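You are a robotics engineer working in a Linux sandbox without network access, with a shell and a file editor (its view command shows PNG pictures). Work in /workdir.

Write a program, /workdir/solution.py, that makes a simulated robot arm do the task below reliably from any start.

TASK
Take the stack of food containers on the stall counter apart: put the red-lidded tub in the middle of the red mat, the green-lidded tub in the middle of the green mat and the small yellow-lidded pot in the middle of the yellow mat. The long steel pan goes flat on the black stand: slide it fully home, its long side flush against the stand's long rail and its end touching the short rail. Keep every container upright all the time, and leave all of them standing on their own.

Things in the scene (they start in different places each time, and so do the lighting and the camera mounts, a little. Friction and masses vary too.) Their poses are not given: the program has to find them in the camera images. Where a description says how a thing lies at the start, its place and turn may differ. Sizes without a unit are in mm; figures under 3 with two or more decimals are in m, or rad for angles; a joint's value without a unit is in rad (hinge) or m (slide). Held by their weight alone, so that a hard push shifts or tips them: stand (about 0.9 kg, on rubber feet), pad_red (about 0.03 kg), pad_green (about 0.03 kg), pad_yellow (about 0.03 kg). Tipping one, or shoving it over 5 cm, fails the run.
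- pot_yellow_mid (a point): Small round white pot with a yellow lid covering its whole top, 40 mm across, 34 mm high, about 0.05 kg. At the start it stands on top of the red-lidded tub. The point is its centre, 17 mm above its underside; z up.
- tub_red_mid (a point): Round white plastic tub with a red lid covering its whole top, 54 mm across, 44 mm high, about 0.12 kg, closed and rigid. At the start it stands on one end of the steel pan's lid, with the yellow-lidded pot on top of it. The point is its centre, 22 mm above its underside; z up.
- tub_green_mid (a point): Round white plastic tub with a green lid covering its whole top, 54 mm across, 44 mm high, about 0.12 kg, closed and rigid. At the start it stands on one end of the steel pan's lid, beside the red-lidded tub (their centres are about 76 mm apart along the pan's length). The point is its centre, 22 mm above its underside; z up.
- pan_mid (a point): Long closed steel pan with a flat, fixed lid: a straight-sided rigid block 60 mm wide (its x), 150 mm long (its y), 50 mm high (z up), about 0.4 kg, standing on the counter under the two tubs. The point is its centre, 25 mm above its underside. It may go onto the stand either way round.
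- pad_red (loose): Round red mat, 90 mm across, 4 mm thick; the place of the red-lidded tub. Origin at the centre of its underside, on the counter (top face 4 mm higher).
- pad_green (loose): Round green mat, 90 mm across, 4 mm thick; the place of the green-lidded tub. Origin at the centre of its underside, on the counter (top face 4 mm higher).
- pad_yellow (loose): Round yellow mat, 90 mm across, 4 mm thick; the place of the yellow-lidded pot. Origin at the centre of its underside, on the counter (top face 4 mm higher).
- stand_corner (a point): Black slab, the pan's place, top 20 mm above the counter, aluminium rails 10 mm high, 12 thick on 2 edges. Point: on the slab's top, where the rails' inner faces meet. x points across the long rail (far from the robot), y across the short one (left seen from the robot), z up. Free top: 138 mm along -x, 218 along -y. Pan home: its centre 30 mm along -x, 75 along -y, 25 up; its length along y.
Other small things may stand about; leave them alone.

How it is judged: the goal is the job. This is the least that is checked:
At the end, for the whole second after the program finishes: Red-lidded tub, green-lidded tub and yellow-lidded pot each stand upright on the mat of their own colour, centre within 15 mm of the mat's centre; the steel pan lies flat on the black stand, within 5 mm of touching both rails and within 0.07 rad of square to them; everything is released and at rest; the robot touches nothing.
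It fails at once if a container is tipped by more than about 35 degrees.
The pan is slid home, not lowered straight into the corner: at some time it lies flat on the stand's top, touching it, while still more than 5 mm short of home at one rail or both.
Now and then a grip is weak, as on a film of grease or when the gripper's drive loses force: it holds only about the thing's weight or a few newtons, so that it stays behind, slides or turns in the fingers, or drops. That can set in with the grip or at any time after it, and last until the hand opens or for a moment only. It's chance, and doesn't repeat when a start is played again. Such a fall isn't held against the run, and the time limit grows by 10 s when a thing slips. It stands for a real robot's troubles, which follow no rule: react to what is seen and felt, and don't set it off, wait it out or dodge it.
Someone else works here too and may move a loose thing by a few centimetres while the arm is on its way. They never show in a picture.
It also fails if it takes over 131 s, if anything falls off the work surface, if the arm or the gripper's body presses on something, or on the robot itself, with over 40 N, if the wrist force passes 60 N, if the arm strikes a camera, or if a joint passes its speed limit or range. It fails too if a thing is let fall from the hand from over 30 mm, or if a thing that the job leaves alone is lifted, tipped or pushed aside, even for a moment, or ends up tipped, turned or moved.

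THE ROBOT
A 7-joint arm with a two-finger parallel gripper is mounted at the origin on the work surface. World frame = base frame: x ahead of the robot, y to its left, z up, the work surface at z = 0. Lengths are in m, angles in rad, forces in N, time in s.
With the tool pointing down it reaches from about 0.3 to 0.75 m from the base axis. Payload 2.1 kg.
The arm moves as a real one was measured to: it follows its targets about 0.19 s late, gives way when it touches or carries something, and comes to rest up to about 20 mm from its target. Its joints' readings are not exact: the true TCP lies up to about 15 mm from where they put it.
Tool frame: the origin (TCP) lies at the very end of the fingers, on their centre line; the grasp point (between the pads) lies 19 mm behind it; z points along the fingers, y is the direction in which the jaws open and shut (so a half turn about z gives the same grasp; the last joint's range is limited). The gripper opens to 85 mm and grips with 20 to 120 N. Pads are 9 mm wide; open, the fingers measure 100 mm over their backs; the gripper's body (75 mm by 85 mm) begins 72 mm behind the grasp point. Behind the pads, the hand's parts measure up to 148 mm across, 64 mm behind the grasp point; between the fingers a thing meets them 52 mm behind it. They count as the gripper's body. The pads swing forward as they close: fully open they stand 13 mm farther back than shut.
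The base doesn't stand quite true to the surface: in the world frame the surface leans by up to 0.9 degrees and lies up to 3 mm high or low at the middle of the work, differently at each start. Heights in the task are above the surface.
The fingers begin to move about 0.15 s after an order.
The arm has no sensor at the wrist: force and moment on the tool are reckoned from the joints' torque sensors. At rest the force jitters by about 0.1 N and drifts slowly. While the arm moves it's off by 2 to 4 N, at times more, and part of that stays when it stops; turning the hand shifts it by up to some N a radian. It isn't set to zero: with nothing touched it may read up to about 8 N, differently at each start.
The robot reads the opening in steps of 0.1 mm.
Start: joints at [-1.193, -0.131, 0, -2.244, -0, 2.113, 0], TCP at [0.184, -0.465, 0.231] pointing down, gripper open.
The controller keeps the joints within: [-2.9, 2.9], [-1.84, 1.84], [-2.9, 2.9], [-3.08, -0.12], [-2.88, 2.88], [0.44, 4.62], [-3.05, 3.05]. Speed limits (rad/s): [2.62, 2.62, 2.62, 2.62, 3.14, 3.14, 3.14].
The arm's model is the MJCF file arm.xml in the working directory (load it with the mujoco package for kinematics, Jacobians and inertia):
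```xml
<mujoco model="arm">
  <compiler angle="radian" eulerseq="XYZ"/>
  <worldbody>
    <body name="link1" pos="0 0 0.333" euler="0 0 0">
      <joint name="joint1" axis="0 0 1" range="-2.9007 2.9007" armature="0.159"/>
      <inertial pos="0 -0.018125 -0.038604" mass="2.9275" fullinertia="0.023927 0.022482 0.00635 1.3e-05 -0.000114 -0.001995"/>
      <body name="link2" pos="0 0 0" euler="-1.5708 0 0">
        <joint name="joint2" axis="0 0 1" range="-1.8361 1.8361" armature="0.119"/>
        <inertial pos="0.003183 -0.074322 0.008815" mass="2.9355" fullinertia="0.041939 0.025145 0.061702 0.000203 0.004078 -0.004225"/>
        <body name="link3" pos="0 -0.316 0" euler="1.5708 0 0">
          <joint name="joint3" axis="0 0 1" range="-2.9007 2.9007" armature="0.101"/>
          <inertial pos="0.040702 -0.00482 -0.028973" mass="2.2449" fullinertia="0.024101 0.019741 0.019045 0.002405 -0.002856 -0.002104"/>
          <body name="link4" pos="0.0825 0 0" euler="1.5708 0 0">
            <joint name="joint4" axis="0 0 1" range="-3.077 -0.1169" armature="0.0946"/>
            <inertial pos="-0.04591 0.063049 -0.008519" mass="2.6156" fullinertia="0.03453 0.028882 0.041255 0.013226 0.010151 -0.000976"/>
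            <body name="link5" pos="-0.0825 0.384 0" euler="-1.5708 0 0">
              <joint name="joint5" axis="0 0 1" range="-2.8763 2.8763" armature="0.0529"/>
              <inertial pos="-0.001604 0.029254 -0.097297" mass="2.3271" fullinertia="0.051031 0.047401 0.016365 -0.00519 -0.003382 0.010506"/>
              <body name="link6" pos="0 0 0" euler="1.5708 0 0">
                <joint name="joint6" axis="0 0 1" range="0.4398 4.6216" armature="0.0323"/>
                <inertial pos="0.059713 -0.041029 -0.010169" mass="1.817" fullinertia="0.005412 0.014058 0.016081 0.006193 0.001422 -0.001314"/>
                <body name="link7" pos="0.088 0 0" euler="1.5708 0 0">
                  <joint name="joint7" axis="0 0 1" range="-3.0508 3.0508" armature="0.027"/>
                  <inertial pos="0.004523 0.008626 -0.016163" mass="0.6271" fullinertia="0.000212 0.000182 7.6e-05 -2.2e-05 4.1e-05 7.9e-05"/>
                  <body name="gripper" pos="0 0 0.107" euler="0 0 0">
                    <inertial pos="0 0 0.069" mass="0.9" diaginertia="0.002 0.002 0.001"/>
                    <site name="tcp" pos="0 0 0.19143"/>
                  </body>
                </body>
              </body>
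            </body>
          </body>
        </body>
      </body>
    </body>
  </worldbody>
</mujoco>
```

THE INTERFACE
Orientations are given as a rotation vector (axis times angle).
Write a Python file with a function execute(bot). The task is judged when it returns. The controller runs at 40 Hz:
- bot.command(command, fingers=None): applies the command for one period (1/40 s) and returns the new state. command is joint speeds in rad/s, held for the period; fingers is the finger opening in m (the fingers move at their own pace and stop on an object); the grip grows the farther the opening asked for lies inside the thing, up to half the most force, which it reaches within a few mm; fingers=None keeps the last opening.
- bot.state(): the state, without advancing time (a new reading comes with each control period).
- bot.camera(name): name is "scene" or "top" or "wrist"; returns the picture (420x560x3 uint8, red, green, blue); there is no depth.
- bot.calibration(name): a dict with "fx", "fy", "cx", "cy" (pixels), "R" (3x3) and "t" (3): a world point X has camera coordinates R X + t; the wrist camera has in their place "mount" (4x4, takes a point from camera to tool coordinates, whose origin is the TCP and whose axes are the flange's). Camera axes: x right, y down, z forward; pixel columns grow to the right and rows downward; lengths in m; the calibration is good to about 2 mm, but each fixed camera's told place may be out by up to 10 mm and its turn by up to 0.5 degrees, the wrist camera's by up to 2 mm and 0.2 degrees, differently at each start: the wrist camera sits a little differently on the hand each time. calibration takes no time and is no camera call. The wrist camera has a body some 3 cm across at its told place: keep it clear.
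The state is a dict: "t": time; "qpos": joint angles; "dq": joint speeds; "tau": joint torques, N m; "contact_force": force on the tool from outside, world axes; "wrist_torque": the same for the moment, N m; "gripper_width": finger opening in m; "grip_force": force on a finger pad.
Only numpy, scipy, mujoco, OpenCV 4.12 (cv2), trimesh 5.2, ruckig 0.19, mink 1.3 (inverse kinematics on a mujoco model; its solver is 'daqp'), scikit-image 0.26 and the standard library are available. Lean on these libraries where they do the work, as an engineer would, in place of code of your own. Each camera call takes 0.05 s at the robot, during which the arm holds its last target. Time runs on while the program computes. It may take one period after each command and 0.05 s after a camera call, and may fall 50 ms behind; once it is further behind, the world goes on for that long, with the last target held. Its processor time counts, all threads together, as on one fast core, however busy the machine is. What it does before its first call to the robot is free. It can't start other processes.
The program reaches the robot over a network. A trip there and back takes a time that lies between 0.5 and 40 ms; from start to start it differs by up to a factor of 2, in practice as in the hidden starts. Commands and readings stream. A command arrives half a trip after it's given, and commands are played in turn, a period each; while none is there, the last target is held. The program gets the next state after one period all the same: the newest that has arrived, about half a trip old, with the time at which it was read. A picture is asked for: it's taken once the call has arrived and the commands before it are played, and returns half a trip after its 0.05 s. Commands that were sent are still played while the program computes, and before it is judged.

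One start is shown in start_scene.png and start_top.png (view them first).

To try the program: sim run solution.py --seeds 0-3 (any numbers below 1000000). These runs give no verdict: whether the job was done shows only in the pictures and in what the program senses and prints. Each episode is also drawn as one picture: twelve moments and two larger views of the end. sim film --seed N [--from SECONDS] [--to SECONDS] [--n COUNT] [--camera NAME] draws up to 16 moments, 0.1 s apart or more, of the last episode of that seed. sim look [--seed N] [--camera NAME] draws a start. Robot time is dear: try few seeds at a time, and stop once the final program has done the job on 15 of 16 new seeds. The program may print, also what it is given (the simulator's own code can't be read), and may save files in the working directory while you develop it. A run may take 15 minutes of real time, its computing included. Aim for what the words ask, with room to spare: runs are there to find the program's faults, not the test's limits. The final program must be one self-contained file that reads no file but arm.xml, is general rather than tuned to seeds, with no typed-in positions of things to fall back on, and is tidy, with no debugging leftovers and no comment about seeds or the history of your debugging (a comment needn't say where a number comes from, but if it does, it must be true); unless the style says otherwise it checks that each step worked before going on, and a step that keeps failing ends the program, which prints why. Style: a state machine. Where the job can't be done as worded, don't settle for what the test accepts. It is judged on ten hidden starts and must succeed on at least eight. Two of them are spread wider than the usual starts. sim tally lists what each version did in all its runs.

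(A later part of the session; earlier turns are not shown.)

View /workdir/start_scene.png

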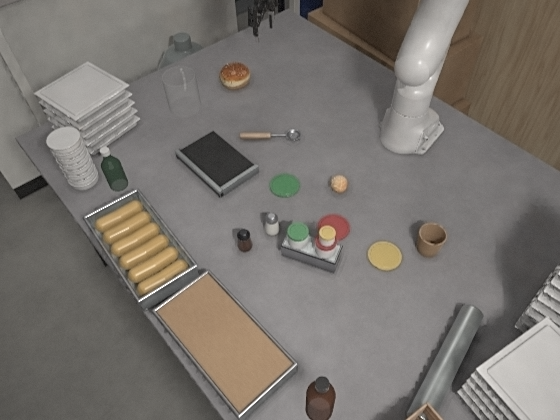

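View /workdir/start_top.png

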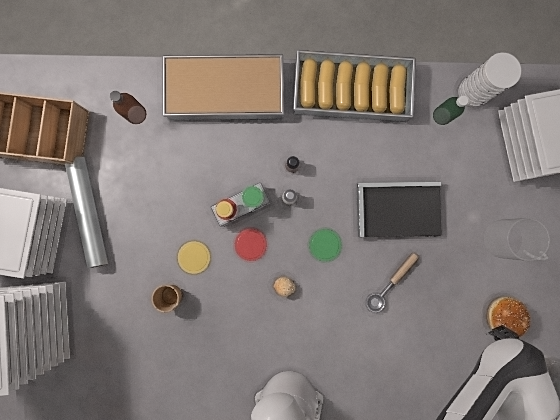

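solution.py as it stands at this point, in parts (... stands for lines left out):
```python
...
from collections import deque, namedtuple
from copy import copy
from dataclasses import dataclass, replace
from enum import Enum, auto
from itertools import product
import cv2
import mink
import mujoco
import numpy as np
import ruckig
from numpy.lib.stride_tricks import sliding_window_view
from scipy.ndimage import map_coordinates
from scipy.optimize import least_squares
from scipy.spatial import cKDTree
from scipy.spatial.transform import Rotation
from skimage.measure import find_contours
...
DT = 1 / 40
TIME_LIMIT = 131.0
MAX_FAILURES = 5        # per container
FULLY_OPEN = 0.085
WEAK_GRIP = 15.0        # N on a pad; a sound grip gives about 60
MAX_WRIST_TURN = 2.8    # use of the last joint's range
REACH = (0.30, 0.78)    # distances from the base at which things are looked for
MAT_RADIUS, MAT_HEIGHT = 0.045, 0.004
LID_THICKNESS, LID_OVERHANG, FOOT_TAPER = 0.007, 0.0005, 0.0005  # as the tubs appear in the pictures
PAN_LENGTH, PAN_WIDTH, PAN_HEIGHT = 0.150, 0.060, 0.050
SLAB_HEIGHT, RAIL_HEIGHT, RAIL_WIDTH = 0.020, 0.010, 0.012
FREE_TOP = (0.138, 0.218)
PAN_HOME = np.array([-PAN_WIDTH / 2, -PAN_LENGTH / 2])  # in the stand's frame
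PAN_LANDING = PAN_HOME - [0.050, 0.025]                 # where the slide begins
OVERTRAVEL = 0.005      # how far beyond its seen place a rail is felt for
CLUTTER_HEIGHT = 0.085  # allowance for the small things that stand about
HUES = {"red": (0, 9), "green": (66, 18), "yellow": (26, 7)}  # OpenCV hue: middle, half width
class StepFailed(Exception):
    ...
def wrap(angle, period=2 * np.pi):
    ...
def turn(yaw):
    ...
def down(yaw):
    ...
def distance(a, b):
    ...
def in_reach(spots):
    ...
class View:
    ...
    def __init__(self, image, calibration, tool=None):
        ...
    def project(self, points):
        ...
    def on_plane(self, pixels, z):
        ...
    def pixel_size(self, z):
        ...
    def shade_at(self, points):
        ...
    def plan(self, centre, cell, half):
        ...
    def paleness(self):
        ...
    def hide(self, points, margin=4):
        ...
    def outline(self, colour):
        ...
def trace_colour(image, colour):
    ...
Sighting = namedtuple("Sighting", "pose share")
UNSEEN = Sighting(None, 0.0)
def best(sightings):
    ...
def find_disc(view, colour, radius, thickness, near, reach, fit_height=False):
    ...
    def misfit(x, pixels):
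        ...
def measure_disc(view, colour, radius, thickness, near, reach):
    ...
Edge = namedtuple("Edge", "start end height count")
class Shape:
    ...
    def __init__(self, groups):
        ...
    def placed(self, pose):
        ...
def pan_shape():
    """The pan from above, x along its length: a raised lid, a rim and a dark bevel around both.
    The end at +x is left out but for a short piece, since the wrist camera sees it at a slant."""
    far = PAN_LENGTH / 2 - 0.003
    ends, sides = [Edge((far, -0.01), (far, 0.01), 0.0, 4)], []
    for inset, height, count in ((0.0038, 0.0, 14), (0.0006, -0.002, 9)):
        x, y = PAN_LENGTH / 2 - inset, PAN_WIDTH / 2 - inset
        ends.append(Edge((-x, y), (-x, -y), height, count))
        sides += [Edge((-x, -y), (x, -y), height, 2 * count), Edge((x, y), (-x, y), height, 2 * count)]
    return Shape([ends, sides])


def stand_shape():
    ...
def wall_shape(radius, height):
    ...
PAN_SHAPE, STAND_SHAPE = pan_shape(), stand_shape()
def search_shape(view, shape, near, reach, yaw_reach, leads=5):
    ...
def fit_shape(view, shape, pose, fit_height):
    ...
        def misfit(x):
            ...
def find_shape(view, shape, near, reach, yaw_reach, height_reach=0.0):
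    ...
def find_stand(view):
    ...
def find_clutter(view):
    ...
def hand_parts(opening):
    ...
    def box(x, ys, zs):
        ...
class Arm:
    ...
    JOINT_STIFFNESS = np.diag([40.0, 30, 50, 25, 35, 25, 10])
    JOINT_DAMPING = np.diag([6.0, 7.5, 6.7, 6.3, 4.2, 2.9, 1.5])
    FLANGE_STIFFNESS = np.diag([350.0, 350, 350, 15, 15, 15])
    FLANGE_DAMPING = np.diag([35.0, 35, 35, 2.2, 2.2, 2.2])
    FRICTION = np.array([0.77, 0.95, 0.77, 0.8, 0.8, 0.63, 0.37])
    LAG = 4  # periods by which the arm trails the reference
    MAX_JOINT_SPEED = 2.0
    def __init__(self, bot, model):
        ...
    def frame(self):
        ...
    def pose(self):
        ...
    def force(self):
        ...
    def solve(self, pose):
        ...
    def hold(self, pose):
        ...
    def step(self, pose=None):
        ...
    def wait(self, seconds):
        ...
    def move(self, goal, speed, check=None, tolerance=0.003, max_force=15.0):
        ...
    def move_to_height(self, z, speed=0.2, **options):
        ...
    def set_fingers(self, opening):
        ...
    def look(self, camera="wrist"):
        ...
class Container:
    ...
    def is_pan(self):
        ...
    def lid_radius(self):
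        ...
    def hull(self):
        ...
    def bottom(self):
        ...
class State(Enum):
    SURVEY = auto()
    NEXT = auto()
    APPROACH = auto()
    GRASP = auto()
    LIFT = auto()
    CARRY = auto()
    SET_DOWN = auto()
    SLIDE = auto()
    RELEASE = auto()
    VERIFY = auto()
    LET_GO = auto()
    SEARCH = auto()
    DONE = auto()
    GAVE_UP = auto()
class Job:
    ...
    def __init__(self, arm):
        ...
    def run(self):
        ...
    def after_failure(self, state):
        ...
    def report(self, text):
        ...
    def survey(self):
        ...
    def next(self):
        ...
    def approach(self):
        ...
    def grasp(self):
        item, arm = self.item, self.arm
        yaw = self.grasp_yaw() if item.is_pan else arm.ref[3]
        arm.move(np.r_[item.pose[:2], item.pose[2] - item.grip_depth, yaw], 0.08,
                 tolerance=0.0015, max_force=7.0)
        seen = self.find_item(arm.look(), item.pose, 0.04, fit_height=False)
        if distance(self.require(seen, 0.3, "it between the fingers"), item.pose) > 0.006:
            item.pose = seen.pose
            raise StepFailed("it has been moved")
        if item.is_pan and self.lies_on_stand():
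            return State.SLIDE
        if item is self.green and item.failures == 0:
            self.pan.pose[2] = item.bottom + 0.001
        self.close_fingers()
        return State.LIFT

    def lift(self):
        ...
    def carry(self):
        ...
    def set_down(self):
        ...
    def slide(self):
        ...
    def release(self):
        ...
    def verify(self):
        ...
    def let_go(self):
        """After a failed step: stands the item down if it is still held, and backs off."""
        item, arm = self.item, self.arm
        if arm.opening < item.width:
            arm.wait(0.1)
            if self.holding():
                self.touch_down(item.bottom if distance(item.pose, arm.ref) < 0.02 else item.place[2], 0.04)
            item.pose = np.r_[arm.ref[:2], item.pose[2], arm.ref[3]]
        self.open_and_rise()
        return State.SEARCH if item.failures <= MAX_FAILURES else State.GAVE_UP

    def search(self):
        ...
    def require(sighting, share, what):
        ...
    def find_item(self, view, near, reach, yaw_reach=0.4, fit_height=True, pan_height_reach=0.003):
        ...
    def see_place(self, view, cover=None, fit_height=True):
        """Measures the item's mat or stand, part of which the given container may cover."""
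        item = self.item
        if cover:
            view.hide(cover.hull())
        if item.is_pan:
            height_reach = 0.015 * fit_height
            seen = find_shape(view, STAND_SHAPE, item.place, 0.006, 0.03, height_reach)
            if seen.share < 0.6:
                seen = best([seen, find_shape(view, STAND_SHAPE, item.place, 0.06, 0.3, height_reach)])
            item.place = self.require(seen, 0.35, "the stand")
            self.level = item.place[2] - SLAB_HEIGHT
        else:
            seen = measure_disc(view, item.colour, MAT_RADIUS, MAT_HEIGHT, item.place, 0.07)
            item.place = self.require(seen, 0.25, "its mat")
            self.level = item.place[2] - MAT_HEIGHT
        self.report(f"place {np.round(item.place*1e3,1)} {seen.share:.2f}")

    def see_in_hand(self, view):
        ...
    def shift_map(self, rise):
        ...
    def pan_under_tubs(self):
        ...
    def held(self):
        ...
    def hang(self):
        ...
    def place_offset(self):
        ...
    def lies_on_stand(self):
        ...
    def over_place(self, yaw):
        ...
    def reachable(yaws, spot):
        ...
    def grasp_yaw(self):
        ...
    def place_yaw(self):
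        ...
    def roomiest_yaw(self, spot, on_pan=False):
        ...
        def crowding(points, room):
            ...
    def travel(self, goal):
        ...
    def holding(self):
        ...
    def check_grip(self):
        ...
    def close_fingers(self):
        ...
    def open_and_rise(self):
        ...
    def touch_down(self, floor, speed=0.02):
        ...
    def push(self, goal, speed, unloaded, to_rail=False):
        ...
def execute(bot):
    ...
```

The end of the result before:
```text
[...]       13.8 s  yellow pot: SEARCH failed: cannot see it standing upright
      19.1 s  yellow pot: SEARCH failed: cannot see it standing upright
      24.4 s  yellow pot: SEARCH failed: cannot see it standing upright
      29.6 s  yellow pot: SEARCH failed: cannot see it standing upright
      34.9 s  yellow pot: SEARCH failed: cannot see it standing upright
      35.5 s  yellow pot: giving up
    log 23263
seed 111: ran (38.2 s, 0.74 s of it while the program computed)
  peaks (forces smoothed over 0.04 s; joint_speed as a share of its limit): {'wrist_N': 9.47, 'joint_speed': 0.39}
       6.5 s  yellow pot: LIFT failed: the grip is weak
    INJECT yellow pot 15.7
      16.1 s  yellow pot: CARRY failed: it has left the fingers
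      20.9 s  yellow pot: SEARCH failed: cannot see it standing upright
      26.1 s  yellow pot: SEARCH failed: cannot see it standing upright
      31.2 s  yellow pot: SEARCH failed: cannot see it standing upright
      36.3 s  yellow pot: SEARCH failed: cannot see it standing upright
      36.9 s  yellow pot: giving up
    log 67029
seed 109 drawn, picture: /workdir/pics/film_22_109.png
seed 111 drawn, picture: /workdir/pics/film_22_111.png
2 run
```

```bash
cd /workdir; python show.py 23263 i 7 14; cp m.png m2.png;  python show.py 67029 i 14 21; python -c "
import cv2,numpy as np
cv2.imwrite('m.png',np.vstack([cv2.imread('m2.png'),cv2.imread('m.png')]))"; sim film --seed 109 --from 8.3 --to 9.5 --n 12
```

View /workdir/m.png

```text
picture: /workdir/pics/part_0_109.png
```

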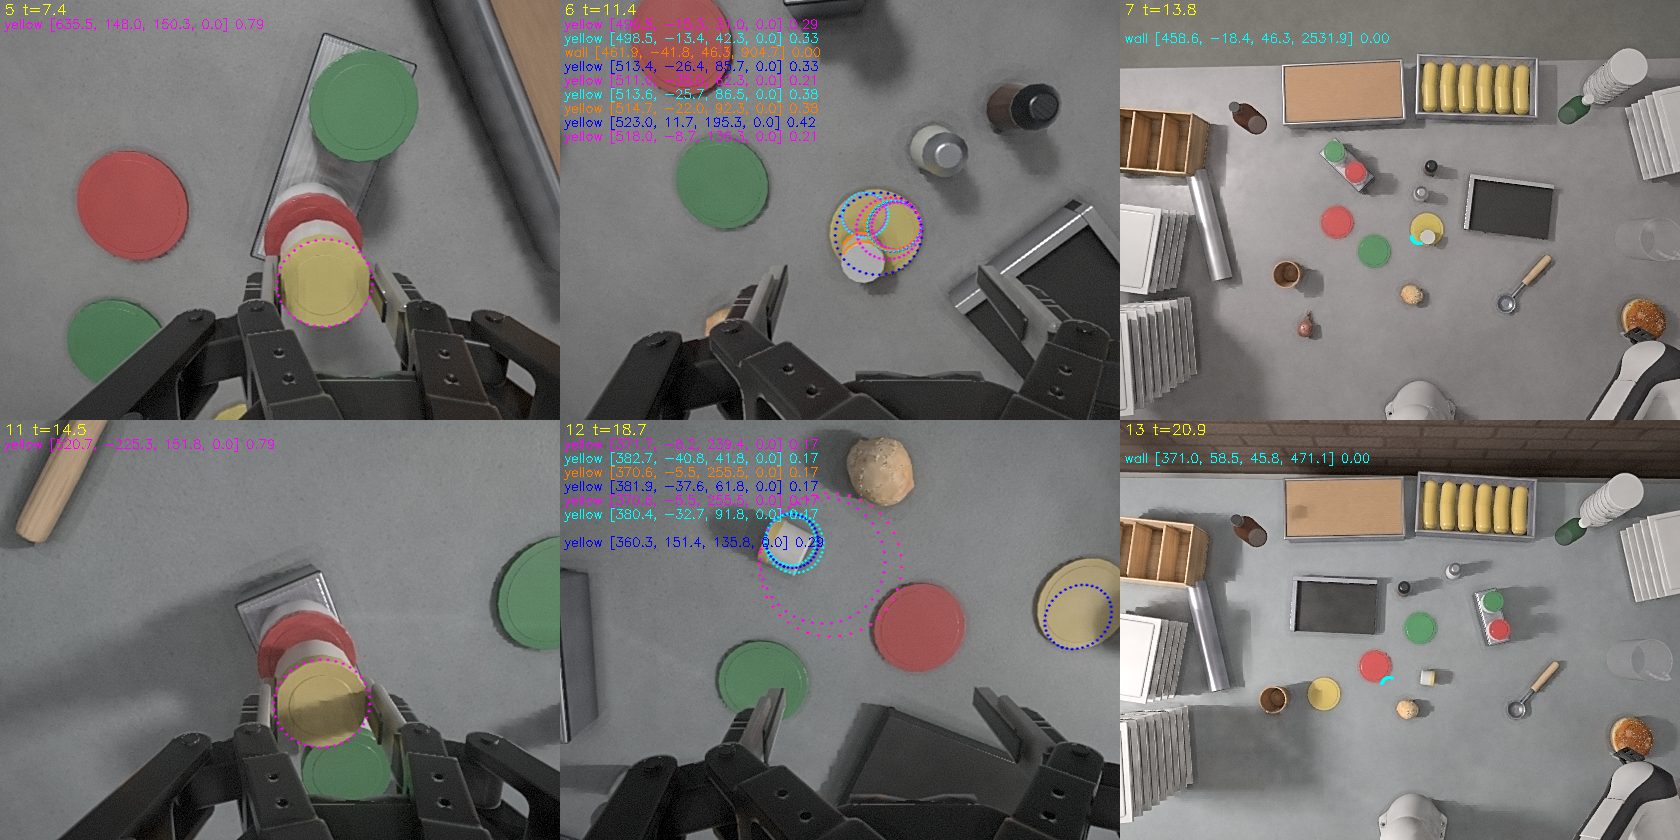

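```bash
cd /workdir; python - <<'E'
s=open('solution.py').read()
def rep(a,b):
    global s
    assert s.count(a)==1,a
    s=s.replace(a,b)
def block(a,b,new):
    global s
    i=s.index(a);j=s.index(b,i);s=s[:i]+new+s[j:]
rep("((0.0038, 0.0, 14), (0.0006, -0.002, 9))","((0.0038, 0.0015, 14), (0.0006, -0.0005, 9))")
rep("(far, 0.01), 0.0, 4)","(far, 0.01), 0.0015, 4)")
rep("item.bottom + 0.001","item.bottom")
block("            height_reach = 0.015 * fit_height","            item.place = self.require(seen, 0.35",'''            # Once the pan is down, the stand is known well and needs only a small correction.
            seen = UNSEEN if fit_height else find_shape(view, STAND_SHAPE, item.place, 0.006, 0.03)
            if seen.share < 0.5:
                seen = best([seen, find_shape(view, STAND_SHAPE, item.place, 0.06, 0.3, 0.015 * fit_height)])
''')
open('solution.py','w').write(s)
E
(cat solution.py wrap_tail.py inject.py; echo "WHEN='lift'; TRIG=lambda j: j.arm.pose()[2]-j.item.pose[2]+j.item.grip_depth>0.009") > devi.py; sim run devi.py --seeds 109 > o1
(cat solution.py wrap_tail.py inject.py; echo "WHEN='set_down'; TRIG=lambda j: j.held().bottom-j.item.place[2]<0.07") > devi.py; sim run devi.py --seeds 111 > o2
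(cat solution.py wrap_tail.py inject.py; echo "WHO=['pan']") > devi.py; sim run devi.py --seeds 113,115 > o3;  cat o1 o2 o3| grep -vE ' place \[|touch|printed|pushed|in hand'
```

```text
seed 109: ran (109.69 s, 2.75 s of it while the program computed)
  peaks (forces smoothed over 0.04 s; joint_speed as a share of its limit): {'wrist_N': 13.49, 'joint_speed': 0.53}
    INJECT yellow pot 7.1
       7.5 s  yellow pot: LIFT failed: it slips in the fingers
      21.3 s  yellow pot: off its place by [-0.9 -1.7] mm and 0.000 rad
    INJECT red tub 27.4
      27.7 s  red tub: LIFT failed: it slips in the fingers
      43.4 s  red tub: off its place by [ 1.2 -0.7] mm and 0.000 rad
    INJECT green tub 49.6
      49.9 s  green tub: LIFT failed: it slips in the fingers
      65.8 s  green tub: off its place by [ 2.1 -2.1] mm and 0.000 rad
    INJECT pan 72.0
      88.5 s  pan: off its place by [1.  4.4] mm and -0.011 rad
      99.0 s  pan: off its place by [-0.6  1.8] mm and 0.001 rad
     102.1 s  yellow pot: off its place by [-0.9 -1.7] mm and 0.000 rad
     105.4 s  red tub: off its place by [ 1.2 -0.7] mm and 0.000 rad
     108.2 s  green tub: off its place by [ 2.1 -2.2] mm and 0.000 rad
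     108.2 s  green tub: all containers are in their places
    log 23263
seed 109 drawn, picture: /workdir/pics/film_23_109.png
1 run
seed 111: ran (43.04 s, 1.03 s of it while the program computed)
  peaks (forces smoothed over 0.04 s; joint_speed as a share of its limit): {'wrist_N': 3.07, 'joint_speed': 0.49}
    INJECT yellow pot 10.0
      10.5 s  yellow pot: SET_DOWN failed: it has left the fingers
      16.4 s  yellow pot: SEARCH failed: cannot see it standing upright
      22.6 s  yellow pot: SEARCH failed: cannot see it standing upright
      28.7 s  yellow pot: SEARCH failed: cannot see it standing upright
      34.9 s  yellow pot: SEARCH failed: cannot see it standing upright
      41.1 s  yellow pot: SEARCH failed: cannot see it standing upright
      41.7 s  yellow pot: giving up
    log 67029
seed 111 drawn, picture: /workdir/pics/film_24_111.png
1 run
seed 113: ran (103.58 s, 3.23 s of it while the program computed)
  peaks (forces smoothed over 0.04 s; joint_speed as a share of its limit): {'wrist_N': 9.3, 'joint_speed': 0.53}
      14.2 s  yellow pot: off its place by [ 2.9 -1.3] mm and 0.000 rad
      21.2 s  red tub: CARRY failed: it has left the fingers
      29.3 s  red tub: CARRY failed: it has left the fingers
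      45.0 s  red tub: off its place by [ 0.3 -0.9] mm and 0.000 rad
      59.6 s  green tub: off its place by [ 1.1 -1.5] mm and 0.000 rad
    INJECT pan 68.3
      68.7 s  pan: CARRY failed: it has left the fingers
      91.9 s  pan: off its place by [-0.6  0.7] mm and -0.002 rad
      95.6 s  yellow pot: off its place by [ 2.8 -1.2] mm and 0.000 rad
      98.7 s  red tub: off its place by [2.9 1.8] mm and 0.000 rad
     102.1 s  green tub: off its place by [ 1.  -1.8] mm and 0.000 rad
     102.1 s  green tub: all containers are in their places
    log 55536
seed 115: ran (78.26 s, 2.95 s of it while the program computed)
  peaks (forces smoothed over 0.04 s; joint_speed as a share of its limit): {'wrist_N': 9.83, 'joint_speed': 0.63}
      14.0 s  yellow pot: off its place by [ 0.6 -1.5] mm and 0.000 rad
      27.4 s  red tub: off its place by [ 1.1 -0.7] mm and 0.000 rad
      40.8 s  green tub: off its place by [ 0.7 -0.4] mm and 0.000 rad
    INJECT pan 49.3
      49.8 s  pan: CARRY failed: it has left the fingers
      53.3 s  pan: APPROACH failed: cannot see it
      57.4 s  pan: APPROACH failed: cannot see it
      63.9 s  pan: GRASP failed: the fingers did not close on it
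      69.2 s  pan: APPROACH failed: cannot see it
      75.4 s  pan: GRASP failed: the hand ran into something
      76.9 s  pan: giving up
    log 29331
seed 113 drawn, picture: /workdir/pics/film_26_113.png
seed 115 drawn, picture: /workdir/pics/film_26_115.png
2 run
```

```bash
cd /workdir; python show.py 55536 p 18 31; cp m.png m2.png; python show.py 67029 i 9 14; cp m.png a.png; python show.py 29331 i 49 54;  cp m.png b.png; python show.py 23263 i 70 89; python -c "
import cv2,numpy as np
cv2.imwrite('m.png',np.vstack([cv2.imread(x) for x in ['a.png','b.png','m.png']]))"; grep -B3 -A8 'INJECT pan' o1
```

View /workdir/m2.png

View /workdir/m.png

```text
      64.0 s  green tub: touch 1.7
      65.8 s  green tub: place [429.8 111.6   7.4   0. ] 0.83
      65.8 s  green tub: off its place by [ 2.1 -2.1] mm and 0.000 rad
    INJECT pan 72.0
      72.5 s  pan: in hand [-0.3  3.2 28.5  0. ] slip [ 1.9 -2.4  0.7  0. ]
      76.2 s  pan: place [ 616.1 -168.8   29.4 -154.2] 0.99
      77.7 s  pan: place [ 616.4 -168.7   29.5 -156.4] 0.98
      80.3 s  pan: touch 17.6
      81.5 s  pan: place [ 609.7 -169.1   42.2 -154.7] 0.58
      84.3 s  pan: pushed [  0.62872215 -10.47071229]
      86.0 s  pan: pushed [0.70421411 3.60722629]
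      88.5 s  pan: place [ 613.9 -169.5   42.2 -163.1] 0.48
```

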